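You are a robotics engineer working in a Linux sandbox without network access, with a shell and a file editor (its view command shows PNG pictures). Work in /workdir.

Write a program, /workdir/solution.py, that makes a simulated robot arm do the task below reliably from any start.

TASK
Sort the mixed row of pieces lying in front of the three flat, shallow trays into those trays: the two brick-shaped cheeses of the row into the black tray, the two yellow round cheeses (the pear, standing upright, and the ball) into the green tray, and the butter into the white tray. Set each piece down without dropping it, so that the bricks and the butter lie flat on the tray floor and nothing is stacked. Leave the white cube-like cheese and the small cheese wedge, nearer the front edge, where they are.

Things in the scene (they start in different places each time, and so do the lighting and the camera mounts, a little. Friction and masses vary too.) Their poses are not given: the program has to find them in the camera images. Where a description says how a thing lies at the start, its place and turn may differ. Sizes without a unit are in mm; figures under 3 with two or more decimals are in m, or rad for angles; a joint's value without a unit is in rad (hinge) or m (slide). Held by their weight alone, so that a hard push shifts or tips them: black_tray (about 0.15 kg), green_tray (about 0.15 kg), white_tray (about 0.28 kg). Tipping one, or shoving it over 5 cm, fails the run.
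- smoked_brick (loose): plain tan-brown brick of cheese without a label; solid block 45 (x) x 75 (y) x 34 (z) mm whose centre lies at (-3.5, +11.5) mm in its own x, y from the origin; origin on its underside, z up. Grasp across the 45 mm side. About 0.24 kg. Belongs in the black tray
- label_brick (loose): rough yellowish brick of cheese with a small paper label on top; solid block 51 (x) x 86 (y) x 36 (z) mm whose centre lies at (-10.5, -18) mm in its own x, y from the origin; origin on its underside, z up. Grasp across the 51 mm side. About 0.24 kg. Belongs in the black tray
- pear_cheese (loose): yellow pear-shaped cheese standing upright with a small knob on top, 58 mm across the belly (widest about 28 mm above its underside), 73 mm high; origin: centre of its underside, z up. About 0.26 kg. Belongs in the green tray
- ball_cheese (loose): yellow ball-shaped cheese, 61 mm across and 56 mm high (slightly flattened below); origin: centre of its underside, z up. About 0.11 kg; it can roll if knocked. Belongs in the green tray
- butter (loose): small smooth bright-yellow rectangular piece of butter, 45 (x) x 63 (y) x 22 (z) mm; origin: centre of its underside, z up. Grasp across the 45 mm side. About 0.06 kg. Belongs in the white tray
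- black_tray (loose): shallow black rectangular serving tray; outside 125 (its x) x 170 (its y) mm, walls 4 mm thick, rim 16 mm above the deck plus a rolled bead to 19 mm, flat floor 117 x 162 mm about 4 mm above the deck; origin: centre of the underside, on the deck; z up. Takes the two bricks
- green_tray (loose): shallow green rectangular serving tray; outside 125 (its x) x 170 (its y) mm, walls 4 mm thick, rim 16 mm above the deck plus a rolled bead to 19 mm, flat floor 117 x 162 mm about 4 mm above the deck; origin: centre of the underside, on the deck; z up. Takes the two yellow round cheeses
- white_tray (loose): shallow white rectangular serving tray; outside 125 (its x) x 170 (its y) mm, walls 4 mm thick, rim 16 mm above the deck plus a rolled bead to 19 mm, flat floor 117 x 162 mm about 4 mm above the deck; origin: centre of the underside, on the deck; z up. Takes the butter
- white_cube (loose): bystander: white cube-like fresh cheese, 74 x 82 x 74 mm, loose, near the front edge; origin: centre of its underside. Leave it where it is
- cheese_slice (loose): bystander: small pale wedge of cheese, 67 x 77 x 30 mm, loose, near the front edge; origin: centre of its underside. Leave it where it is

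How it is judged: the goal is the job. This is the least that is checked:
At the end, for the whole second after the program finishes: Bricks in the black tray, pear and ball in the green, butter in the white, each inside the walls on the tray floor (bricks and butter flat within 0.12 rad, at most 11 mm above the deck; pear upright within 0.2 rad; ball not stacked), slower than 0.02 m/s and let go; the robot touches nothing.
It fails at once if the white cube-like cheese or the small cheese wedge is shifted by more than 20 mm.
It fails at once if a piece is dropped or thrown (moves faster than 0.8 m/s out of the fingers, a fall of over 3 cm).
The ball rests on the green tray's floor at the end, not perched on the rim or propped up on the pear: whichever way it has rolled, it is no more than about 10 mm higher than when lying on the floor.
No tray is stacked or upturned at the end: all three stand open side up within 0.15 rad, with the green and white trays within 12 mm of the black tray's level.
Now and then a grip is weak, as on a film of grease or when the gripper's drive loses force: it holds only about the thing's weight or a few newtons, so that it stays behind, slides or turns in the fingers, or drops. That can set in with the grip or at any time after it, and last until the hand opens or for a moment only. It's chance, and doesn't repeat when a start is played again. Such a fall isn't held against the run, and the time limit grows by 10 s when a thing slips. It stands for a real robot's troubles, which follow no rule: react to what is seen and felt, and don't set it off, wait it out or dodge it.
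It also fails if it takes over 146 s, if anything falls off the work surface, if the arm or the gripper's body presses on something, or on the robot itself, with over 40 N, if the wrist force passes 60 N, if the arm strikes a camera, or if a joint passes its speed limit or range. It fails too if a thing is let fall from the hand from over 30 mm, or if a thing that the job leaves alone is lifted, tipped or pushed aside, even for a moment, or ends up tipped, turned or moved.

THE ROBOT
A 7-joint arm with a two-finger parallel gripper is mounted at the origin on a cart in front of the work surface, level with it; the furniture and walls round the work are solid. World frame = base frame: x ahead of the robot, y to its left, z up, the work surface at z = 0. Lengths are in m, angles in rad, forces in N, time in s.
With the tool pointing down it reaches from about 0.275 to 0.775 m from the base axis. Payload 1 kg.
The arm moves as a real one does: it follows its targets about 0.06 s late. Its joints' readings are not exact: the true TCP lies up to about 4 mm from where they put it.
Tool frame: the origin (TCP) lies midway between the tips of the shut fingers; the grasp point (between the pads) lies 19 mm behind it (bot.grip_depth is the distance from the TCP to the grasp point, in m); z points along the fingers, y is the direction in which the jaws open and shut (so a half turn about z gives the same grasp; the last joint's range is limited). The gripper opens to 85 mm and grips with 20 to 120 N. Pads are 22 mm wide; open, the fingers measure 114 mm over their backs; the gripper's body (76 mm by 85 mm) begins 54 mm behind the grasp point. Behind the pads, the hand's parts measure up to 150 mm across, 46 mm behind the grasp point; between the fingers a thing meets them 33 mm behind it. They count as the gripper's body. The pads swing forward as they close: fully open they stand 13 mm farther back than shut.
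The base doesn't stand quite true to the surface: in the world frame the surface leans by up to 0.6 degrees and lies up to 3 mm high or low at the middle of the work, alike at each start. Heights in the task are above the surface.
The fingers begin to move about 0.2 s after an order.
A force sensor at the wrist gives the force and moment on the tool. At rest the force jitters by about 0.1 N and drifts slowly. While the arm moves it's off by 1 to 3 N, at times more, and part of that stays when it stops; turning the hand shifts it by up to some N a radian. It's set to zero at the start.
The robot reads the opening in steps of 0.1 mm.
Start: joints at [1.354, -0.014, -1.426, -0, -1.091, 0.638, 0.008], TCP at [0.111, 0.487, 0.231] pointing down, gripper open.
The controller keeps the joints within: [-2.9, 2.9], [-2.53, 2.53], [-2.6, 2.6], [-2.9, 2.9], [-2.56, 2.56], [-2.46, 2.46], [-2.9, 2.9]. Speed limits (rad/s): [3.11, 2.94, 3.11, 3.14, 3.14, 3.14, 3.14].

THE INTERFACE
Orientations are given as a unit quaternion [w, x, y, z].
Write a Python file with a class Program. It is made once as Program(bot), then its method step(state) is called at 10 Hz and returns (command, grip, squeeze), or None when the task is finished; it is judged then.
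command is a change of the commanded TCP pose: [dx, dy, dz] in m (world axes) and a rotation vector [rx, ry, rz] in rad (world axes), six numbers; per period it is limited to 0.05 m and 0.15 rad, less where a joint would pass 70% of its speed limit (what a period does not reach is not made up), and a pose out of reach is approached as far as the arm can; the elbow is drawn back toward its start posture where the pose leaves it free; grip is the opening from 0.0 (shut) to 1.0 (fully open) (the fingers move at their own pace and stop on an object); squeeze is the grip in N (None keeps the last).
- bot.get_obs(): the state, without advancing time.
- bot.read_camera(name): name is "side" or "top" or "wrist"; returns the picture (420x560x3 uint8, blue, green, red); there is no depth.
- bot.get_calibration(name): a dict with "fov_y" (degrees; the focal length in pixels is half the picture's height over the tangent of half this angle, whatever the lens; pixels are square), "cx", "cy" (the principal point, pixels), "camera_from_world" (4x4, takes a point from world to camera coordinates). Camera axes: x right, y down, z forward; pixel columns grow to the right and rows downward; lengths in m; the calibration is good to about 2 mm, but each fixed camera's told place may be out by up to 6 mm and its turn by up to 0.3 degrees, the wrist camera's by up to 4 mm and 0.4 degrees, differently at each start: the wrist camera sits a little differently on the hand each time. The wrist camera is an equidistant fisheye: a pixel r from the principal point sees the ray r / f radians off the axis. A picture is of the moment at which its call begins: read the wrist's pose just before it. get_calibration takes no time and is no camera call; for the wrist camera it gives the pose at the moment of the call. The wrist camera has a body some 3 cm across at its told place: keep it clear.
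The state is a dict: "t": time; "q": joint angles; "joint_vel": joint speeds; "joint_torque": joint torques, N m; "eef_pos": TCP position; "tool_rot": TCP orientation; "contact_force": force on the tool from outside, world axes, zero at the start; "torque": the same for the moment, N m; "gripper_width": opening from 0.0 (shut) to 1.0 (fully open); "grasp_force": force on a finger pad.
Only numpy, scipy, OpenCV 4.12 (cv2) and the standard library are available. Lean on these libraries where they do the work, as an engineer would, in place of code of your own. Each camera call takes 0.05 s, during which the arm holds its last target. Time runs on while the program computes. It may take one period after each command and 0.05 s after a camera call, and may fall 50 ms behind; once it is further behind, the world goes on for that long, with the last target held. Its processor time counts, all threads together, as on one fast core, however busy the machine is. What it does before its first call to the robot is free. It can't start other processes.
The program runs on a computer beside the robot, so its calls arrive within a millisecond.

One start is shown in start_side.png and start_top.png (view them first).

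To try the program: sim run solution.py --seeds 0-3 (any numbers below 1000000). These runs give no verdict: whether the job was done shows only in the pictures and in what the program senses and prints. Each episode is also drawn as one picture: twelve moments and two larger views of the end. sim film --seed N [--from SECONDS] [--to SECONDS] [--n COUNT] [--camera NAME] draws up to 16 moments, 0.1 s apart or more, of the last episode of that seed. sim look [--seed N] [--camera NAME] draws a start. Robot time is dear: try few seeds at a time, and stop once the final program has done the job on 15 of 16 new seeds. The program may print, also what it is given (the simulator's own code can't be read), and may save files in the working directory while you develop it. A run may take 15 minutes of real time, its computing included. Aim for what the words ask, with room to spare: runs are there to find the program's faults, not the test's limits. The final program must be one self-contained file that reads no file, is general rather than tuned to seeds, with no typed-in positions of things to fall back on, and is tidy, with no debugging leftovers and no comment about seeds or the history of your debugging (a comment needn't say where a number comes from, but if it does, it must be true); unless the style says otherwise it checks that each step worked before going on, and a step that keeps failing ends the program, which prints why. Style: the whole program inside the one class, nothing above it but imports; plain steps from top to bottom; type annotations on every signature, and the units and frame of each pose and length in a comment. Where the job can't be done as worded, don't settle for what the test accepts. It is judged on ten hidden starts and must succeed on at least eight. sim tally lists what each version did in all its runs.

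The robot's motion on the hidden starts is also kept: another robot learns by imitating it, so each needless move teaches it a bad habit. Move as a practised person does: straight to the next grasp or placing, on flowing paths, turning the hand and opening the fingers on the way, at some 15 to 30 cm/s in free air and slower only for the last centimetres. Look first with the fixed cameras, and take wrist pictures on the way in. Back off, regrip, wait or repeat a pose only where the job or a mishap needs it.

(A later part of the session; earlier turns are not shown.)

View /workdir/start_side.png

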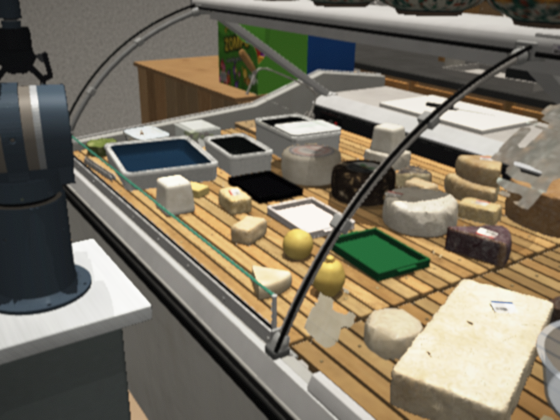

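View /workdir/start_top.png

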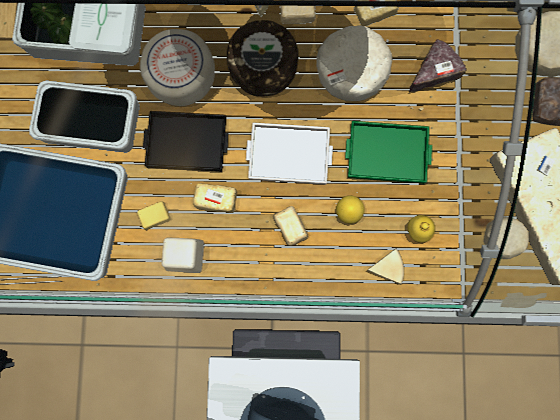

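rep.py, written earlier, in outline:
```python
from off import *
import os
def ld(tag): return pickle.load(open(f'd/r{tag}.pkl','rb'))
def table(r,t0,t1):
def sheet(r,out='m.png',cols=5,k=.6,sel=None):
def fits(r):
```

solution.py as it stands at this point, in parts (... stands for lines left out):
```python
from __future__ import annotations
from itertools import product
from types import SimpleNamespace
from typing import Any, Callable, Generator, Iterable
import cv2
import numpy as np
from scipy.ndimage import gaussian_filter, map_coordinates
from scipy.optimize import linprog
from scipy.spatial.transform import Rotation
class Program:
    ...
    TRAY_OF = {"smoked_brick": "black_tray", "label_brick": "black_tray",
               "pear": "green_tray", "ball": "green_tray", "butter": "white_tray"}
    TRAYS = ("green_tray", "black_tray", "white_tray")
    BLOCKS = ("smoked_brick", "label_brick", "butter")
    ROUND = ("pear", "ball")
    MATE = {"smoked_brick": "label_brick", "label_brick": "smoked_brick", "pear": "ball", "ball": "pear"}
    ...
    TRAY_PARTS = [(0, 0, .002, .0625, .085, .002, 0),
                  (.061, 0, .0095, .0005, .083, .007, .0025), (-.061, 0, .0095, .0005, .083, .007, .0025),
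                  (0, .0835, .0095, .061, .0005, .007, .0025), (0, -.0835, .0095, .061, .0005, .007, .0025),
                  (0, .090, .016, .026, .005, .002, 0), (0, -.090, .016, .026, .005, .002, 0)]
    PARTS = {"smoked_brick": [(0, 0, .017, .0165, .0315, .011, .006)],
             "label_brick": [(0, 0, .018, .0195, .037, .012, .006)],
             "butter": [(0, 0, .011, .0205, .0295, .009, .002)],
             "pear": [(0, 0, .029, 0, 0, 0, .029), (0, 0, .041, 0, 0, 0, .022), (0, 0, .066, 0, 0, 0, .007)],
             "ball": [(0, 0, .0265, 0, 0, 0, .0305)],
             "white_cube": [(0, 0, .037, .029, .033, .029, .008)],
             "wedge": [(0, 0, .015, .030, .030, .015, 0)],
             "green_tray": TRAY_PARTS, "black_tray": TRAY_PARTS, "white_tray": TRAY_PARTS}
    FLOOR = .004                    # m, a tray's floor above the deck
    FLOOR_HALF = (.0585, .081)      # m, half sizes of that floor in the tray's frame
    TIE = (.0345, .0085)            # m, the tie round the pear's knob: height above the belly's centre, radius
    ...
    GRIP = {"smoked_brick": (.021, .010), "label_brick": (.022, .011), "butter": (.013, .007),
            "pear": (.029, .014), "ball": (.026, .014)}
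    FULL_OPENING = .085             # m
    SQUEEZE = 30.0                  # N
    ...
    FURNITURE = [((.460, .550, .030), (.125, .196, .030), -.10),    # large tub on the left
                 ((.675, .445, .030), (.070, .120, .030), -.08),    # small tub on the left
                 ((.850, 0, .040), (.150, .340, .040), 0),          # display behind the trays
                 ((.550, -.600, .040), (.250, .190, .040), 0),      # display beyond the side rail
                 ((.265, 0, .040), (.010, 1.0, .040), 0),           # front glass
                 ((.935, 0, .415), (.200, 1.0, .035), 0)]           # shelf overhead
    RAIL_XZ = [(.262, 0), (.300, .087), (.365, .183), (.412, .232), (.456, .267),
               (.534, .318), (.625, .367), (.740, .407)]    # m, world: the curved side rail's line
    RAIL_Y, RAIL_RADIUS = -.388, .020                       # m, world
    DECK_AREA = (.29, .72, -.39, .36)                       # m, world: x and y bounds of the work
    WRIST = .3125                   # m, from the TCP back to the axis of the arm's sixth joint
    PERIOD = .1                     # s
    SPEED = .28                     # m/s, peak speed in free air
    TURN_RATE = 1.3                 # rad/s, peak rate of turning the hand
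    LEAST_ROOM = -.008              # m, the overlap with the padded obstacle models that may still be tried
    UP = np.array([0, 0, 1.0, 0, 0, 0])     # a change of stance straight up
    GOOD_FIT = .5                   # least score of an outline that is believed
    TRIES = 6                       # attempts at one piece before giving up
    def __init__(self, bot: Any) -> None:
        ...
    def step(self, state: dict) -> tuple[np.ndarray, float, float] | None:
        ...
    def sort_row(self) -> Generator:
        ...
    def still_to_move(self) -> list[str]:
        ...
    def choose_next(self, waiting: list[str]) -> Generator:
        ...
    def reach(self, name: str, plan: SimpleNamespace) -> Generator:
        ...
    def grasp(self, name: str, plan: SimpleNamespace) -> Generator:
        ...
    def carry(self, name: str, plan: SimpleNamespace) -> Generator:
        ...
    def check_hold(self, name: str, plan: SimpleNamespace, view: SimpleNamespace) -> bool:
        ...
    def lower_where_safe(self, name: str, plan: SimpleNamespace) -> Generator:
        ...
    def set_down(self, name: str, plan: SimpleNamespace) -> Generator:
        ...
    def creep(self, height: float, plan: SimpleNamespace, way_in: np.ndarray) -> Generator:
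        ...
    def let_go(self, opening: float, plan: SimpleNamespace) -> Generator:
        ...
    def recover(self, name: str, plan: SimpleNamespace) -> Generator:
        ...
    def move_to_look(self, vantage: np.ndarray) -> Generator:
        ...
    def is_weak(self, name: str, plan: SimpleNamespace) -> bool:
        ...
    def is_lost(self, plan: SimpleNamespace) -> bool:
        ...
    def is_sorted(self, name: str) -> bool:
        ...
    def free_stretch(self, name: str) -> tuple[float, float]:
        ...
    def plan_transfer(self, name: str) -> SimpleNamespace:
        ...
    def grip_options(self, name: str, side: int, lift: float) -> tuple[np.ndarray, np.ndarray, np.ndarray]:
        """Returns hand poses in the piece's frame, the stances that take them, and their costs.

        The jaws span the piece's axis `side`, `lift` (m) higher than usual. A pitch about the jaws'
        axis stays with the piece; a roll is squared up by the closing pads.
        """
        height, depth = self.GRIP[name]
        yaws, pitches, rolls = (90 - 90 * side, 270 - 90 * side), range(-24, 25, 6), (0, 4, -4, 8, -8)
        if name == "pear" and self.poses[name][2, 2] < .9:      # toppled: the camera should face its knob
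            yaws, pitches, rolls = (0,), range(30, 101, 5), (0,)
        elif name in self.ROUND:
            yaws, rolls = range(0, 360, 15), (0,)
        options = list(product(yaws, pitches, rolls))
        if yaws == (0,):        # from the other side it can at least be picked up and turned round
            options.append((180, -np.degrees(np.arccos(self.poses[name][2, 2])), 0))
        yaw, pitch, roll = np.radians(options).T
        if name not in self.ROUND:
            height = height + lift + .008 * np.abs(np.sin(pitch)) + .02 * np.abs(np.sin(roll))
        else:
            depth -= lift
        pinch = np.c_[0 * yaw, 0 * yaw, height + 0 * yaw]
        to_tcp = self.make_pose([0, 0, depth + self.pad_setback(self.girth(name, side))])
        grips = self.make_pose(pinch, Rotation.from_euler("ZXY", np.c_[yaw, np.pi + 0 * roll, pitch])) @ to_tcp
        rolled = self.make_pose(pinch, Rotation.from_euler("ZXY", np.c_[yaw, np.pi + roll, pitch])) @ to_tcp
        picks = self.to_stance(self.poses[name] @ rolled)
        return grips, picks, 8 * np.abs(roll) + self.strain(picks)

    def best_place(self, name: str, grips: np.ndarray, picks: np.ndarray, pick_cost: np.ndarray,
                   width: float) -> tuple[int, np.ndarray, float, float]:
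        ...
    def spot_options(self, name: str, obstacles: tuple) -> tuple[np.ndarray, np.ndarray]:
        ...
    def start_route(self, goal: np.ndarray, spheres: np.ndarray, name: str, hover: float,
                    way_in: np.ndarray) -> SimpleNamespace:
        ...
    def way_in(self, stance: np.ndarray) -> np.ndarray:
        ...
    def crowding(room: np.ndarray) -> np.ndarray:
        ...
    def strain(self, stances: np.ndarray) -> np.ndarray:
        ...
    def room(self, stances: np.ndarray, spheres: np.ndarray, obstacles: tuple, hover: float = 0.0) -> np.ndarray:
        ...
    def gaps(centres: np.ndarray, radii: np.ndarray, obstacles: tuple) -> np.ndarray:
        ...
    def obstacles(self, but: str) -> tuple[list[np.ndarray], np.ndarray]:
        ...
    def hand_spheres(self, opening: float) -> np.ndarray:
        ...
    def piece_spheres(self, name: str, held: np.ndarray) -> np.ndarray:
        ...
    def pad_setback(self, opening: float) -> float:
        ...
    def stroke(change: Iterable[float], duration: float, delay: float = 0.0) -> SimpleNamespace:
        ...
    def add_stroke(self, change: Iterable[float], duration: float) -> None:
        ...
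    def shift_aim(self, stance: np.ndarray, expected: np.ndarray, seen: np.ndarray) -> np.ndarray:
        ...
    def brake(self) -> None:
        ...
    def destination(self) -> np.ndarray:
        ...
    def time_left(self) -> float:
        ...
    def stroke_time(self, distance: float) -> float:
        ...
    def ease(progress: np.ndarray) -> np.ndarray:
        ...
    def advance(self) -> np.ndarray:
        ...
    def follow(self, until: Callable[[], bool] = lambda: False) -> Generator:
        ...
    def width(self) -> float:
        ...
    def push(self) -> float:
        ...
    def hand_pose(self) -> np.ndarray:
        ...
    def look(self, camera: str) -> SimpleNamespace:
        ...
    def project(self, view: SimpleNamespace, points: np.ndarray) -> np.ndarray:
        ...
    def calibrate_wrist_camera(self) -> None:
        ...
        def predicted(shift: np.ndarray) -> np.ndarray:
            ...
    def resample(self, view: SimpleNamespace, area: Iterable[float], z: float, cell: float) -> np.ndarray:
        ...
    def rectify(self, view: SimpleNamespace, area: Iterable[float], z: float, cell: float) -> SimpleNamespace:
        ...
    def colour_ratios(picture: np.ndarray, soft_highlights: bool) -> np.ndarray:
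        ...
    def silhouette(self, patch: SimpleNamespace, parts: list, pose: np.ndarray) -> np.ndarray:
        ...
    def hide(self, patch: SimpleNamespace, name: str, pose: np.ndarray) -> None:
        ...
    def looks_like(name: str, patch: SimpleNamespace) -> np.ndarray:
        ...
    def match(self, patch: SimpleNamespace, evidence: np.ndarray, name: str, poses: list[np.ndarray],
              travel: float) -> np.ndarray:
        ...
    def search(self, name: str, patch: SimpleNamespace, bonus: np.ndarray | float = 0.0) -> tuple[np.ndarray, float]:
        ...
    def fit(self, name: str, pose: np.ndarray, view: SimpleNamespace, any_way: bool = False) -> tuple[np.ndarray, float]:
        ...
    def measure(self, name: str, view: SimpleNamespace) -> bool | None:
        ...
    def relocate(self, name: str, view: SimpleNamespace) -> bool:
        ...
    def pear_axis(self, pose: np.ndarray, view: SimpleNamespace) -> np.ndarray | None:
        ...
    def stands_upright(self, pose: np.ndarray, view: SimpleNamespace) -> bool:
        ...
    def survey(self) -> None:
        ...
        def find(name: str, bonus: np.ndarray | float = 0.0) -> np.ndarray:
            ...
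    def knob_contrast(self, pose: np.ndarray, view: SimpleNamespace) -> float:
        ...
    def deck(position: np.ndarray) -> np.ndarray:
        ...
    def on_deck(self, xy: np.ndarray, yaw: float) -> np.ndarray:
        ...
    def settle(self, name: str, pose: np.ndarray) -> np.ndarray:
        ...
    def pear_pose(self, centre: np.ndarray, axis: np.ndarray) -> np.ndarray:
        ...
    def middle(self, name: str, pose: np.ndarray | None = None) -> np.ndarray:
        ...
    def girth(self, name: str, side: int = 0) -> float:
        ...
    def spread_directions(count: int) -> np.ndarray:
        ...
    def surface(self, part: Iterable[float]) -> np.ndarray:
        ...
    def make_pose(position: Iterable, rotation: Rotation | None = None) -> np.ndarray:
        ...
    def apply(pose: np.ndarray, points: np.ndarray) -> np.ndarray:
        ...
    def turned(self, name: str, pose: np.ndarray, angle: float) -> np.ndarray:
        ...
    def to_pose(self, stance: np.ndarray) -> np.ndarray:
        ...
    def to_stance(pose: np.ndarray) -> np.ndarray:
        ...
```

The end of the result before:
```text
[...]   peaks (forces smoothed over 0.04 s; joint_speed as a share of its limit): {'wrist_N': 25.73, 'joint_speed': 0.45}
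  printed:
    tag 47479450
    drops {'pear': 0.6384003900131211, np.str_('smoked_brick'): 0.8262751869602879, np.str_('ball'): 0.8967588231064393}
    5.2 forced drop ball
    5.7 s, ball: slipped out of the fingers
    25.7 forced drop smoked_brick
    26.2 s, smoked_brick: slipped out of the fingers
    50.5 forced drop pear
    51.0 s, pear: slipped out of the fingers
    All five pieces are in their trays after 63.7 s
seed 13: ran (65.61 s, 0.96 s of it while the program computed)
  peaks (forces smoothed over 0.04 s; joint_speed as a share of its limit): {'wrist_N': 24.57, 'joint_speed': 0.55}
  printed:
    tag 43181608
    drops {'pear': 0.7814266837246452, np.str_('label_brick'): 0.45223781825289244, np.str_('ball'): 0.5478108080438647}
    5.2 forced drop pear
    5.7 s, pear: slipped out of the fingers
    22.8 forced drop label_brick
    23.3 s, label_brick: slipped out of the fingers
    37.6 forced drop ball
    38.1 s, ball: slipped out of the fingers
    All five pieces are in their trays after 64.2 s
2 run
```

```bash
cd /workdir && export OMP_NUM_THREADS=1 && python3 -c "
from rep import *
T=['47285382','26113211','47479450','43181608']
finals(T,'f.png')
for t in T:
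    r=ld(t); print(t)
    for e in r['E']:
        if e[1] in('reach','recover'): print('%.1f'%e[0],e[1],e[2], np.degrees(e[3][0].pick[3:]).round(), np.degrees(e[3][0].place[3:]).round(), round(e[3][0].clearance,4))
r=ld(T[0]); sheet(r,cols=4,k=.7,sel=lambda v:v.t>30)
"
```

View /workdir/f.png

View /workdir/m.png

```text
47285382
0.4 reach ball [75. -0. -0.] [75. -0. -0.] 0.0141
5.4 recover ball [75. -0. -0.] [75. -0. -0.] 0.0141
6.9 reach smoked_brick [100.   7.  -7.] [13.  1. -6.] 0.0032
9.7 recover smoked_brick [100.   7.  -7.] [13.  1. -6.] 0.0032
11.8 reach smoked_brick [98.  6.  1.] [25.  3. -5.] 0.0065
20.0 reach ball [75. -0. -0.] [75. -0. -0.] 0.0094
28.2 reach pear [ 75. -12.   3.] [ 75. -12.   3.] 0.0162
31.7 recover pear [ 75. -12.   3.] [ 75. -12.   3.] 0.0162
35.2 reach butter [ 73. -11.   4.] [ 55. -10.   7.] 0.0161
40.9 reach label_brick [97.  0. -0.] [23. -0. -0.] 0.0053
26113211
0.4 reach smoked_brick [95.  0. -0.] [ 2. -0. -0.] 0.0064
5.3 recover smoked_brick [95.  0. -0.] [ 2. -0. -0.] 0.0064
7.2 reach smoked_brick [-2. -0.  0.] [-87.  -0.   0.] 0.008
18.5 reach ball [-90.   0.   0.] [-85.  -0.   0.] 0.0138
23.7 reach pear [12. -0. -0.] [90.  0.  0.] 0.0229
30.6 recover pear [12. -0. -0.] [90.  0.  0.] 0.0229
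32.0 reach pear [60. -0. -0.] [63. -0. -0.] 0.0144
39.9 reach butter [-54.  -5.  -4.] [-65.  -5.  -3.] 0.0105
45.7 recover butter [-54.  -5.  -4.] [-65.  -5.  -3.] 0.0105
46.7 reach butter [-68.   9. -22.] [-64.  -0.   0.] 0.0101
54.1 reach label_brick [-75.  -0.   0.] [ 2. -8.  0.] -0.0048
47479450
0.6 reach ball [75. -0. -0.] [70. -0. -0.] 0.0117
5.7 recover ball [75. -0. -0.] [70. -0. -0.] 0.0117
8.5 reach ball [45. -0. -0.] [70. -0. -0.] 0.0095
15.7 reach butter [106.   0.  -0.] [121.   0.  -0.] 0.0159
21.3 reach smoked_brick [88. -0. -0.] [-1. -0.  0.] 0.0064
26.2 recover smoked_brick [88. -0. -0.] [-1. -0.  0.] 0.0064
27.5 reach smoked_brick [19.  9. -3.] [-3. -0. -6.] 0.0077
34.8 reach label_brick [-79.  -0.   0.] [-3. -4.  0.] 0.0036
40.9 reach pear [134. -18. -17.] [-94. -65.   5.] 0.0094
51.0 recover pear [134. -18. -17.] [-94. -65.   5.] 0.0094
53.5 reach pear [-147.   18.  -28.] [-94. -30.   2.] 0.0038
43181608
0.5 reach pear [75. -0. -0.] [71. -0. -0.] 0.0164
5.7 recover pear [75. -0. -0.] [71. -0. -0.] 0.0164
8.2 reach pear [-39.  16.  19.] [-81. -49. -10.] 0.0095
19.9 reach label_brick [-103.    0.    0.] [-5. -0.  0.] 0.0065
23.3 recover label_brick [-103.    0.    0.] [-5. -0.  0.] 0.0065
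24.6 reach label_brick [-69.   8. -22.] [-3. -0.  0.] 0.0065
34.2 reach ball [30.  3. -5.] [55.  5. -3.] 0.0123
38.1 recover ball [30.  3. -5.] [55.  5. -3.] 0.0123
40.9 reach ball [60. -0. -0.] [55. -0. -0.] 0.0136
51.7 reach smoked_brick [42.  6.  5.] [-4. -4.  0.] 0.0053
57.9 reach butter [-77.  -0.   0.] [-58.  -0.   0.] 0.0159
```

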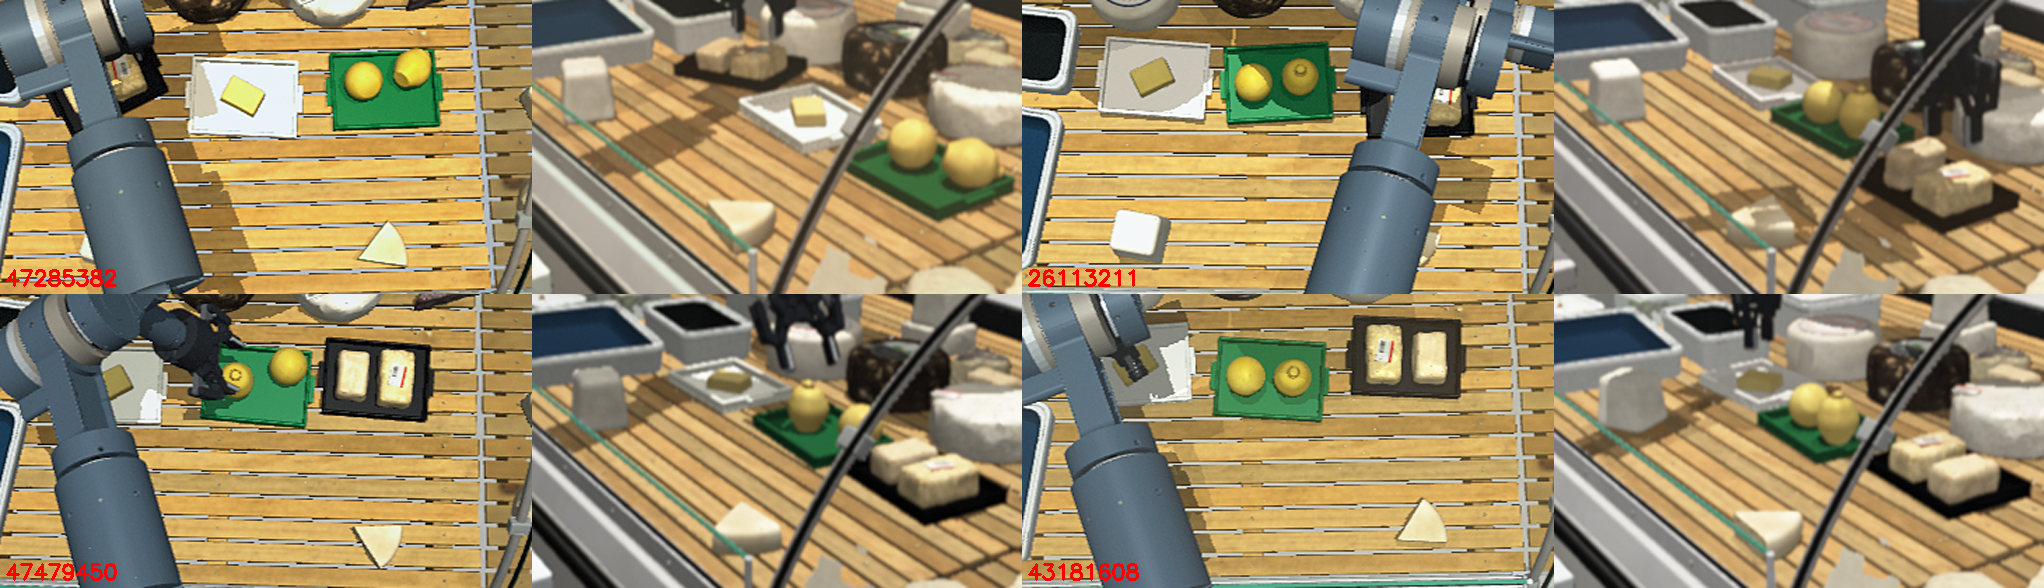

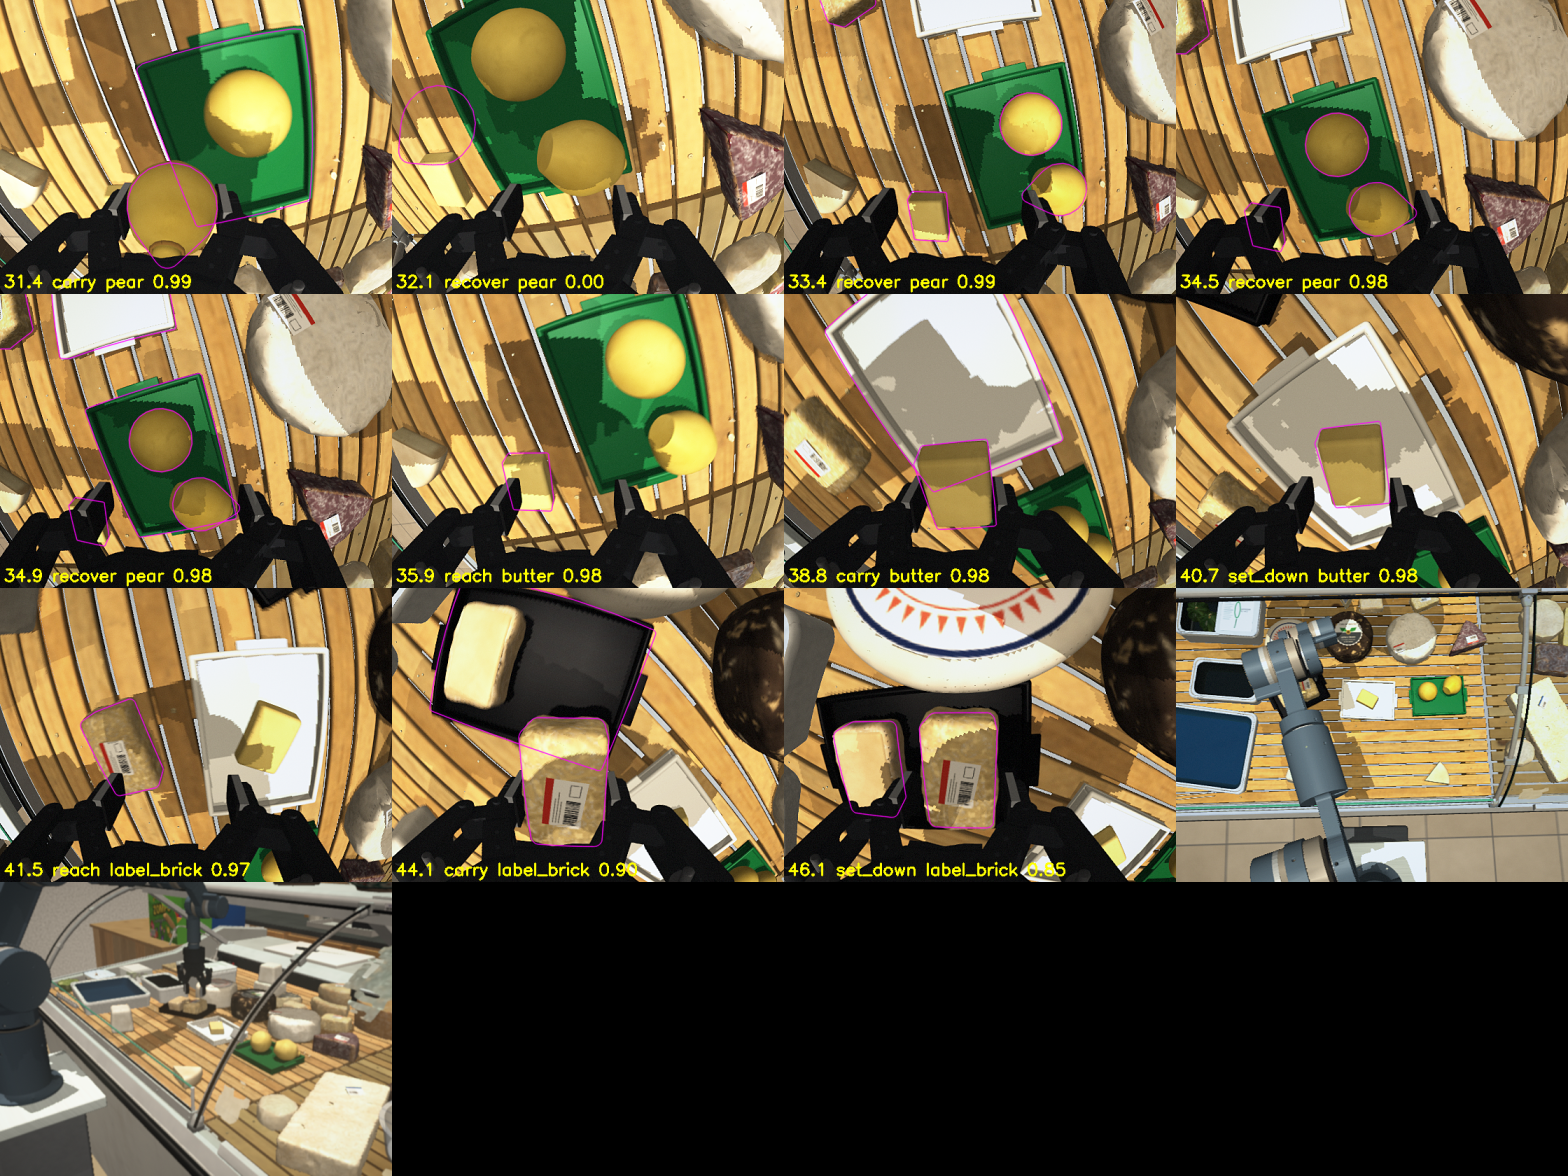

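```bash
cd /workdir && cat dry.py t7.py
```

```text
from off import *
from scipy.spatial.transform import Rotation as R
PS=pickle.load(open('d/poses.pkl','rb')); D=load()
def run(i,verbose=False):
    class P(Program):
        def survey(s): s.poses={k:v.copy() for k,v in PS[i].items()}
        def calibrate_wrist_camera(s): pass
        def look(s,c): return solution.SimpleNamespace(hand=s.hand_pose())
        def measure(s,n,v): return True
        def check_hold(s,*a): return False
        def reach(s,n,plan):
            s.cur=(n,plan); s.ph='reach'; s.plans.append((n,plan)); return (yield from super().reach(n,plan))
        def carry(s,n,plan):
            s.ph='carry'; return (yield from super().carry(n,plan))
    p=P(None); p.plans=[]; p.cur=None; p.ph=''; st=dict(D[0]['st']); t=0; cpu=[]; mr=[]; path=[]
    while True:
        t0=time.process_time(); r=p.step(st); cpu.append(time.process_time()-t0)
        if r is None: break
        t+=.1; T=p.to_pose(p.stance); w=p.opening; f=0; gf=0
        if w==0: w=p.cur[1].width; gf=30; f=10 if p.ph=='carry' and abs(p.stance[:2]-p.cur[1].place[:2]).max()<.002 and p.stance[2]<p.cur[1].place[2] else 0
        st=dict(t=t,eef_pos=T[:3,3],tool_rot=R.from_matrix(T[:3,:3]).as_quat(scalar_first=True),gripper_width=w/.085,grasp_force=gf,contact_force=np.array([0,0,f]))
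        if p.cur:
            sp=p.hand_spheres(w)
            if p.opening==0: sp=np.vstack([sp,p.piece_spheres(p.cur[0],p.cur[1].held)])
            ob=p.obstacles(p.cur[0]); k=len(p.FURNITURE)+7
            mr.append((p.room(p.stance[None],sp,ob).min(),p.room(p.stance[None],sp,(ob[0][5:k],ob[1][5:k])).min(),t,p.cur[0],p.ph))
        path.append(r[0])
        if verbose and mr and mr[-1][0]<.003: print(mr[-1],p.stance,w)
    path=np.array(path); m=min(mr)
    print(i,'T %.1f cpu %.3f'%(t,max(cpu)),'room %.1f %s %s rail %.1f'%(m[0]*1e3,m[3][:2],m[4],min(x[1] for x in mr)*1e3),'v %.2f w %.2f'%(np.linalg.norm(path[:,:3],axis=1).max()*10,np.linalg.norm(path[:,3:],axis=1).max()*10),
      ' | '.join('%s %d>%d t%d>%d c%d'%(n[:2],np.degrees(q.pick[3]),np.degrees(q.place[3]),np.degrees(np.hypot(*q.pick[4:])),np.degrees(np.hypot(*q.place[4:])),q.clearance*1e3) for n,q in p.plans))
import builtins
solution.print=lambda s:None if s.startswith('All') else builtins.print(s)
for i in (map(int,sys.argv[1:]) if sys.argv[1:] else range(len(PS))): run(i,len(sys.argv)>1)
from rep import *
import collections
PS=pickle.load(open('d/poses.pkl','rb')); g=np.random.default_rng(0); C=collections.Counter(); L=[]
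for i in range(200):
    p=Program(None); p.poses={k:v.copy() for k,v in PS[i%64].items()}; p.state={'contact_force':np.zeros(3)}
    for n in ('ball','smoked_brick','label_brick','butter'):
        if g.random()<.55:
            sp,c=p.spot_options(n,p.obstacles(n)); p.poses[n]=sp[(c+g.random(len(c))*.1).argmin()]
    while 1:
        f=g.random(); xy=p.poses['pear'][:2,3]*(1-f)+f*p.poses['green_tray'][:2,3]+g.normal(0,.03,2); c=np.r_[xy,.034]
        if p.gaps(c[None,None],np.array([.029]),p.obstacles('pear')).min()>0: break
    az=g.uniform(-3.14,3.14); t=np.radians(g.uniform(70,100))
    p.poses['pear']=p.settle('pear',p.pear_pose(c,np.array([np.cos(az)*np.sin(t),np.sin(az)*np.sin(t),np.cos(t)])))
    p.stance=np.r_[xy,.1,1,0,0]; out=[]
    for k in range(3):
        pl=p.plan_transfer('pear'); end=p.to_pose(pl.place)@pl.held
        if pl.clearance<p.LEAST_ROOM: out.append('X'); break
        if end[2,2]>.9: out.append('up'); L.append([np.degrees(np.hypot(*pl.pick[4:])),np.degrees(np.hypot(*pl.place[4:])),pl.clearance*1e3]); break
        out.append('turn'); p.poses['pear']=end; p.stance=pl.place
    C[' '.join(out)]+=1
    if out[-1]!='up': print(i,out,c,int(np.degrees(az)),int(np.degrees(t)),'%.3f %.3f'%(pl.pick_room,pl.clearance),p.is_sorted('ball'))
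print(C); print(np.percentile(L,[0,10,50,90,100],axis=0).T)
```

```bash
cd /workdir && export OMP_NUM_THREADS=1 && python3 - <<'E'
s=open('solution.py').read()
def rep(a,b):
    global s
    assert s.count(a)==1,a
    s=s.replace(a,b)
a=s.index('        yaws, pitches, rolls = (90 - 90')
b=s.index('        if name not in self.ROUND:\n            height')
s=s[:a]+'''        if name in self.BLOCKS:     # degrees: yaw in the piece's frame, pitch, roll
            options = product((90 - 90 * side, 270 - 90 * side), range(-24, 25, 6), (0, 4, -4, 8, -8))
        elif name == "ball" or self.poses[name][2, 2] > .9:
            options = product(range(0, 360, 15), range(-24, 25, 6), (0,))
        else:       # a toppled pear: with the camera facing its knob it can be stood up, else at least turned round
            options = [*product((0, 20, -20), range(30, 101, 7), (0,)),
                       *product((180, 160, 200), range(-110, -69, 10), (0,))]
        yaw, pitch, roll = np.radians(list(options)).T
'''+s[b:]
open('solution.py','w').write(s)
d=open('dry.py').read()
d=d.replace("if w==0: w=","grip=p.cur and w<p.cur[1].width-.005 and p.ph!='x' and abs(w-(p.cur[1].width-.014))<1e-6\n        if grip: w=").replace("if p.opening==0:","if grip:")
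d=d.replace("p.room(p.stance[None],sp,ob).min(),","p.room(p.stance[None],sp,ob)[0,:-1].min(),")
open('dry.py','w').write(d)
E
python3 t7.py; python3 - <<'E'
from rep import *
r=ld('47285382'); p=Program(None); p.poses=r['poses']; p.state={'contact_force':np.zeros(3)}; p.stance=r['L'][-1]['stance']
print(p.poses['pear'].round(3))
t=time.process_time(); pl=p.plan_transfer('pear'); print(time.process_time()-t,np.degrees(pl.pick[3:]),np.degrees(pl.place[3:]),pl.pick_room,pl.clearance,(p.to_pose(pl.place)@pl.held).round(2))
E
python3 dry.py
```

```text
142 ['X'] [0.455 0.311 0.034] -179 95 -0.013 -0.013 False
Counter({'up': 164, 'turn up': 35, 'X': 1})
[[ 2.086 20.514 36.057 50.169 62.075]
 [30.    37.    58.    65.    72.   ]
 [-6.199  3.995  9.25  14.817 16.579]]
[[ 0.     0.407  0.914  0.606]
 [-0.     0.914 -0.407 -0.26 ]
 [-1.    -0.     0.     0.035]
 [ 0.     0.     0.     1.   ]]
0.057970424000000076 [-23.471 -19.499   5.33 ] [-89.471  -3.062  19.981] 0.0039963130839169025 0.0039963130839169025 [[-0.    1.    0.    0.47]
 [-0.    0.   -1.    0.03]
 [-1.   -0.    0.    0.03]
 [ 0.    0.    0.    1.  ]]
0 T 27.9 cpu 0.044 room 3.2 la reach rail 2.0 v 0.28 w 1.30 la 64>-4 t0>0 c6 | ba -59>-58 t0>0 c13 | sm -71>-94 t6>6 c19 | pe -120>-119 t6>6 c13 | bu -112>-124 t6>6 c11
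1 T 25.8 cpu 0.039 room 4.5 la carry rail 2.0 v 0.28 w 1.30 bu 101>89 t0>0 c13 | ba 105>101 t0>0 c11 | sm 75>0 t0>0 c6 | pe 30>57 t12>12 c15 | la 61>0 t12>12 c4
2 T 27.2 cpu 0.039 room -2.4 la reach rail 2.0 v 0.28 w 1.30 la 105>4 t0>0 c6 | pe 59>58 t0>0 c13 | ba 59>58 t12>12 c14 | sm -31>4 t0>0 c4 | bu -81>-90 t0>0 c15
3 T 30.9 cpu 0.038 room 4.5 la carry rail 2.0 v 0.28 w 1.30 ba 75>71 t0>0 c12 | sm -32>-4 t0>0 c6 | bu -94>-94 t4>0 c4 | la -97>-4 t0>0 c4 | pe -30>-64 t6>6 c15
4 T 27.4 cpu 0.038 room 4.5 la carry rail 2.0 v 0.28 w 1.30 ba 75>73 t0>0 c14 | pe 89>88 t0>0 c14 | bu 22>30 t0>0 c15 | sm -74>2 t6>6 c6 | la -63>2 t0>0 c4
5 T 26.7 cpu 0.041 room 6.2 la carry rail 2.0 v 0.28 w 1.31 ba 75>70 t0>0 c12 | la 93>-2 t11>12 c6 | sm 83>88 t6>6 c10 | bu 94>87 t0>0 c15 | pe 89>85 t0>0 c16
6 T 26.7 cpu 0.040 room 6.5 la carry rail 2.0 v 0.28 w 1.30 ba 75>74 t0>0 c13 | la 66>0 t0>0 c6 | sm 70>90 t12>12 c15 | pe 89>89 t0>0 c16 | bu 71>62 t0>0 c11
7 T 29.9 cpu 0.036 room 6.5 la carry rail 2.0 v 0.28 w 1.30 ba 75>79 t0>0 c13 | pe 75>79 t0>0 c16 | la 75>-3 t0>0 c6 | bu 62>58 t6>6 c10 | sm 37>86 t6>6 c12
8 T 27.6 cpu 0.041 room 6.1 la carry rail 2.0 v 0.28 w 1.30 ba 75>75 t0>0 c14 | pe 75>75 t12>12 c16 | bu 78>84 t6>6 c12 | la 96>1 t0>0 c6 | sm -74>-88 t0>0 c19
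9 T 28.4 cpu 0.041 room 4.5 la carry rail 2.0 v 0.28 w 1.26 sm 69>-5 t0>0 c6 | pe -30>-56 t6>6 c13 | ba -59>-55 t0>0 c15 | bu -70>-62 t0>0 c14 | la -101>-5 t17>18 c4
10 T 31.7 cpu 0.038 room 5.0 la carry rail 2.0 v 0.28 w 1.30 sm 99>1 t0>0 c6 | ba 59>64 t0>0 c13 | pe 59>64 t0>0 c11 | la 110>91 t6>6 c14 | bu -52>-64 t6>6 c11
11 T 28.4 cpu 0.036 room 4.5 la carry rail 2.0 v 0.28 w 1.30 sm 105>-4 t0>0 c6 | ba -59>-62 t0>0 c13 | pe -59>-63 t6>6 c12 | la 3>-4 t8>0 c4 | bu 63>59 t24>24 c9
12 T 26.7 cpu 0.036 room 4.5 la carry rail 2.0 v 0.28 w 1.30 ba 75>70 t0>0 c11 | bu 109>120 t0>0 c15 | pe 119>115 t0>0 c14 | sm 86>-3 t0>0 c6 | la -74>-3 t24>24 c4
13 T 30.2 cpu 0.035 room 4.5 la carry rail 2.0 v 0.28 w 1.30 sm 103>2 t7>0 c7 | pe 59>61 t0>0 c13 | la 115>2 t0>0 c4 | ba -59>-58 t6>6 c15 | bu -75>-64 t6>6 c15
14 T 29.9 cpu 0.038 room 2.6 la carry rail 2.0 v 0.28 w 1.30 pe 75>71 t0>0 c16 | bu 107>122 t0>0 c15 | sm 46>-3 t9>6 c7 | la 71>-3 t0>4 c2 | ba 30>55 t6>6 c12
15 T 25.5 cpu 0.036 room 4.5 sm carry rail 2.0 v 0.28 w 1.30 la 81>-3 t0>0 c6 | sm -22>-3 t0>0 c4 | ba -59>-61 t0>0 c13 | pe -59>-61 t6>6 c15 | bu -113>-117 t12>12 c16
16 T 27.4 cpu 0.034 room 6.5 la carry rail 2.0 v 0.28 w 1.31 pe 59>64 t0>0 c13 | la -59>-4 t0>0 c6 | sm -64>-94 t11>12 c15 | ba -59>-55 t6>6 c15 | bu -107>-122 t24>24 c9
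17 T 26.2 cpu 0.036 room 2.6 la carry rail 2.0 v 0.28 w 1.29 bu 48>30 t0>0 c15 | sm 80>0 t0>0 c6 | ba -59>-62 t0>0 c13 | la -43>0 t0>4 c2 | pe -30>-62 t6>6 c15
18 T 27.9 cpu 0.033 room 4.5 la carry rail 2.0 v 0.28 w 1.30 ba 75>77 t0>0 c14 | pe 75>77 t6>6 c16 | sm 74>0 t6>6 c6 | la 68>0 t0>0 c4 | bu 62>61 t24>24 c8
19 T 26.1 cpu 0.036 room 7.5 sm carry rail 2.0 v 0.28 w 1.30 pe 75>75 t0>0 c12 | la 75>2 t7>0 c7 | sm 68>92 t6>6 c12 | bu 75>61 t0>0 c10 | ba 59>59 t0>0 c15
20 T 27.2 cpu 0.035 room 6.5 la carry rail 2.0 v 0.28 w 1.30 la 81>-4 t0>0 c6 | sm 81>86 t7>6 c11 | ba 59>58 t0>0 c12 | pe 59>58 t6>6 c11 | bu -33>-30 t6>6 c15
21 T 30.5 cpu 0.044 room 4.5 la carry rail 2.0 v 0.28 w 1.30 sm 85>0 t0>0 c6 | pe -59>-59 t0>0 c13 | bu -81>-88 t0>0 c15 | ba -59>-59 t12>12 c13 | la -71>0 t0>0 c4
22 T 28.5 cpu 0.035 room 6.1 la carry rail 2.0 v 0.28 w 1.28 la 68>0 t0>0 c6 | bu 47>55 t0>0 c13 | sm 100>89 t12>11 c20 | pe 90>116 t6>6 c12 | ba 135>131 t0>0 c8
23 T 27.4 cpu 0.039 room 5.0 la carry rail 2.0 v 0.28 w 1.30 sm 76>0 t0>0 c6 | la 77>89 t9>6 c7 | ba 90>94 t6>6 c13 | bu 67>56 t0>0 c15 | pe 105>109 t0>0 c16
24 T 26.1 cpu 0.035 room 5.6 sm reach rail 2.0 v 0.28 w 1.30 ba 75>79 t0>0 c14 | pe 75>79 t0>0 c16 | la 65>-2 t0>0 c6 | sm 76>87 t9>6 c5 | bu 78>59 t12>11 c11
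25 T 31.7 cpu 0.036 room 5.0 la carry rail 2.0 v 0.28 w 1.18 la 2>-2 t6>7 c5 | pe -30>-60 t6>6 c13 | ba -59>-59 t0>0 c15 | bu 18>28 t0>0 c15 | sm 70>88 t18>18 c12
26 T 28.3 cpu 0.034 room 2.5 la carry rail 2.0 v 0.28 w 1.30 sm 90>0 t0>0 c6 | pe -59>-57 t0>0 c13 | ba -59>-57 t0>0 c9 | bu -120>-123 t0>0 c15 | la -1>0 t18>18 c2
27 T 30.5 cpu 0.036 room 4.9 la reach rail 2.0 v 0.28 w 1.30 pe 75>77 t0>0 c16 | sm 102>1 t0>0 c6 | ba 29>62 t0>0 c15 | bu 74>61 t11>12 c10 | la 36>91 t25>23 c4
28 T 29.9 cpu 0.034 room 4.5 la carry rail 2.0 v 0.28 w 1.30 pe 59>57 t6>6 c11 | sm 104>-4 t0>0 c6 | bu 73>61 t0>0 c14 | la 105>-4 t0>0 c4 | ba -30>-62 t12>12 c13
29 T 30.4 cpu 0.037 room 4.0 bu reach rail 2.0 v 0.28 w 1.30 pe 75>72 t0>0 c16 | sm 110>0 t0>0 c6 | ba -59>-63 t6>6 c11 | bu -75>-90 t6>6 c3 | la -72>0 t0>0 c4
30 T 29.4 cpu 0.053 room 4.5 sm carry rail 2.0 v 0.28 w 1.30 ba 75>74 t0>0 c11 | la -20>1 t0>0 c6 | bu 80>84 t0>0 c15 | sm 62>1 t0>0 c4 | pe -30>-61 t0>0 c15
31 T 26.6 cpu 0.044 room 4.5 la carry rail 2.0 v 0.28 w 1.30 sm 88>1 t0>0 c6 | la 74>1 t0>0 c4 | pe 59>58 t0>0 c13 | ba 59>58 t12>12 c13 | bu 74>55 t0>0 c15
32 T 26.6 cpu 0.038 room 6.1 la carry rail 2.0 v 0.28 w 1.29 la 105>5 t0>0 c6 | sm -64>-83 t6>6 c14 | ba -105>-105 t6>6 c13 | pe -105>-105 t0>0 c16 | bu -72>-63 t0>0 c14
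33 T 28.8 cpu 0.041 room -0.0 sm carry rail 2.0 v 0.28 w 1.30 sm 67>-4 t0>0 c6 | la -2>-4 t0>0 c4 | pe -59>-62 t0>0 c13 | bu -112>-122 t0>0 c15 | ba -104>-107 t12>12 c12
34 T 27.0 cpu 0.040 room 4.5 la carry rail 2.0 v 0.28 w 1.30 sm 90>-3 t7>0 c7 | ba -59>-56 t0>0 c13 | pe -59>-56 t0>0 c15 | la -60>-3 t0>0 c4 | bu 79>92 t6>6 c11
35 T 27.3 cpu 0.038 room 7.5 sm carry rail 2.0 v 0.28 w 1.30 ba 59>54 t0>0 c13 | la 70>-3 t7>0 c7 | sm 70>86 t0>0 c19 | bu 94>91 t0>0 c15 | pe 59>54 t0>0 c10
36 T 29.8 cpu 0.056 room 4.5 la carry rail 2.0 v 0.28 w 1.30 sm 64>0 t0>0 c6 | ba 59>58 t0>0 c13 | pe 59>58 t0>0 c15 | la 71>0 t0>0 c4 | bu 77>29 t18>18 c6
37 T 26.8 cpu 0.036 room 6.5 la carry rail 2.0 v 0.28 w 1.30 pe 75>74 t0>0 c13 | la 100>0 t0>0 c6 | sm -73>-90 t0>0 c15 | ba -90>-91 t0>0 c13 | bu -90>-90 t6>6 c12
38 T 27.9 cpu 0.038 room 6.5 la carry rail 2.0 v 0.28 w 1.30 bu 78>61 t0>0 c15 | la 103>-3 t0>0 c6 | sm 77>86 t6>6 c9 | ba 90>116 t6>6 c12 | pe 119>115 t0>0 c10
39 T 27.2 cpu 0.038 room -0.8 la reach rail 2.0 v 0.28 w 1.30 la 77>-3 t0>0 c6 | ba -59>-62 t0>0 c13 | pe -59>-62 t0>0 c14 | sm -66>-3 t0>0 c4 | bu 70>57 t6>6 c15
40 T 30.1 cpu 0.034 room 5.2 la reach rail 2.0 v 0.28 w 1.30 la 80>1 t0>0 c6 | sm -78>-88 t0>0 c12 | bu -94>-94 t0>0 c15 | ba -120>-119 t0>0 c11 | pe -120>-119 t0>0 c13
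41 T 25.2 cpu 0.036 room 6.5 la carry rail 2.0 v 0.28 w 1.30 pe 59>61 t0>0 c13 | ba 59>61 t0>0 c10 | la 77>-3 t0>0 c6 | sm 77>86 t0>0 c19 | bu 23>31 t0>0 c12
42 T 28.9 cpu 0.036 room 4.5 sm carry rail 2.0 v 0.28 w 1.30 ba 75>79 t0>0 c12 | bu 59>55 t0>0 c15 | pe 59>64 t12>11 c15 | la 82>3 t6>6 c6 | sm 66>3 t0>0 c4
43 T 28.7 cpu 0.037 room 5.0 la carry rail 2.0 v 0.28 w 1.30 bu 89>85 t0>0 c15 | sm 95>3 t0>0 c6 | pe -30>-58 t6>6 c13 | ba -59>-58 t0>0 c15 | la -112>-86 t14>12 c12
44 T 26.8 cpu 0.037 room 6.5 la carry rail 2.0 v 0.28 w 1.30 ba 75>78 t0>0 c14 | la 47>0 t0>0 c6 | bu 64>58 t0>0 c15 | pe 59>62 t0>0 c15 | sm 118>90 t18>18 c19
45 T 26.2 cpu 0.037 room -5.9 la reach rail 2.0 v 0.28 w 1.29 la 85>2 t0>0 c6 | ba 59>58 t0>0 c13 | pe 75>74 t0>0 c16 | bu 75>64 t0>0 c11 | sm 108>93 t6>6 c19
46 T 25.9 cpu 0.034 room -3.3 la reach rail 2.0 v 0.28 w 1.30 la 67>-1 t0>0 c6 | bu -56>-58 t0>0 c15 | sm 32>-1 t0>0 c4 | ba -59>-59 t0>0 c13 | pe -59>-59 t18>18 c15
47 T 28.0 cpu 0.041 room 5.9 la reach rail 2.0 v 0.28 w 1.29 la 83>-3 t0>0 c6 | sm -64>-93 t6>6 c17 | ba -90>-90 t0>0 c12 | bu -83>-89 t0>0 c14 | pe -90>-90 t0>0 c13
48 T 29.4 cpu 0.047 room 4.0 sm carry rail 2.0 v 0.28 w 1.30 la 97>3 t4>0 c7 | bu 80>64 t0>0 c13 | sm -11>-86 t12>11 c4 | pe -59>-56 t6>6 c12 | ba -59>-56 t0>0 c13
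49 T 29.7 cpu 0.061 room 4.5 sm carry rail 2.0 v 0.28 w 1.30 bu 59>62 t0>0 c13 | ba 59>63 t6>6 c10 | pe 45>48 t0>0 c9 | la -64>0 t0>0 c6 | sm -74>0 t6>6 c4
50 T 26.3 cpu 0.034 room 4.5 la carry rail 2.0 v 0.28 w 1.30 sm 87>1 t3>0 c6 | la 69>1 t3>0 c4 | ba 59>61 t0>0 c13 | pe 59>61 t0>0 c15 | bu 80>88 t11>12 c12
51 T 30.5 cpu 0.042 room 4.5 la carry rail 2.0 v 0.28 w 1.30 pe 59>59 t6>6 c13 | sm 93>4 t6>6 c6 | la 81>4 t3>0 c4 | bu 80>86 t0>0 c15 | ba 105>105 t18>18 c12
52 T 28.3 cpu 0.035 room 4.5 la carry rail 2.0 v 0.28 w 1.30 sm 101>-2 t6>6 c6 | ba -59>-62 t0>0 c13 | la -61>-2 t0>0 c4 | bu -85>-92 t0>0 c15 | pe -89>-93 t24>23 c15
53 T 31.8 cpu 0.038 room 4.5 sm carry rail 2.0 v 0.28 w 1.30 pe 75>73 t0>0 c16 | la 105>0 t0>0 c6 | ba -45>-77 t6>6 c12 | sm -78>0 t0>0 c4 | bu 85>91 t6>6 c16
54 T 26.0 cpu 0.038 room 5.7 sm reach rail 2.0 v 0.28 w 1.30 bu 69>58 t0>0 c14 | pe 59>56 t0>0 c13 | la 85>2 t0>0 c6 | sm 78>92 t6>6 c5 | ba 90>117 t6>6 c15
55 T 31.0 cpu 0.039 room 4.5 la carry rail 2.0 v 0.28 w 1.30 sm 96>-5 t3>0 c6 | bu -82>-64 t0>0 c12 | ba -59>-62 t0>0 c9 | la -116>-5 t0>0 c4 | pe 0>56 t6>6 c13
56 T 26.1 cpu 0.040 room 4.5 la carry rail 2.0 v 0.28 w 1.30 sm 66>-3 t0>0 c6 | la -71>-3 t0>0 c4 | pe -59>-62 t0>0 c13 | ba -59>-62 t6>6 c14 | bu -61>-58 t6>6 c15
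57 T 29.8 cpu 0.064 room 4.5 sm carry rail 2.0 v 0.28 w 1.30 bu 116>119 t0>0 c9 | ba 119>117 t0>0 c13 | pe 119>117 t0>0 c15 | la -23>-3 t0>0 c6 | sm 74>-3 t7>6 c4
58 T 29.7 cpu 0.061 room 4.5 la carry rail 2.0 v 0.28 w 1.23 sm -36>0 t0>0 c6 | ba 59>56 t0>0 c11 | pe 59>56 t6>6 c10 | bu 118>122 t19>18 c8 | la 85>0 t23>24 c4
59 T 29.2 cpu 0.043 room 4.5 la carry rail 2.0 v 0.28 w 1.30 sm 77>0 t0>0 c6 | la -82>0 t0>0 c4 | ba 29>55 t0>0 c13 | bu 15>2 t12>12 c14 | pe 30>55 t12>12 c15
60 T 29.4 cpu 0.041 room 4.5 sm carry rail 2.0 v 0.28 w 1.30 ba 75>78 t0>0 c14 | la 102>-5 t0>0 c6 | pe -30>-57 t12>12 c15 | bu -64>-60 t6>6 c14 | sm -67>-5 t0>0 c4
61 T 27.9 cpu 0.039 room 4.5 la carry rail 2.0 v 0.28 w 1.30 pe 75>77 t0>0 c16 | bu 90>88 t6>6 c8 | sm 95>-3 t0>0 c6 | ba -59>-58 t0>0 c15 | la 5>-3 t6>6 c4
62 T 26.0 cpu 0.040 room 4.5 la carry rail 2.0 v 0.28 w 1.30 bu 110>118 t0>0 c12 | sm 94>-1 t0>0 c6 | ba -59>-57 t0>0 c13 | la -91>-1 t0>0 c4 | pe 59>61 t12>12 c15
63 T 26.5 cpu 0.041 room 4.8 bu reach rail 2.0 v 0.28 w 1.30 la 105>0 t3>0 c7 | pe -59>-57 t0>0 c13 | ba -59>-57 t12>12 c14 | bu -100>-123 t12>12 c4 | sm -113>-90 t0>0 c19
```

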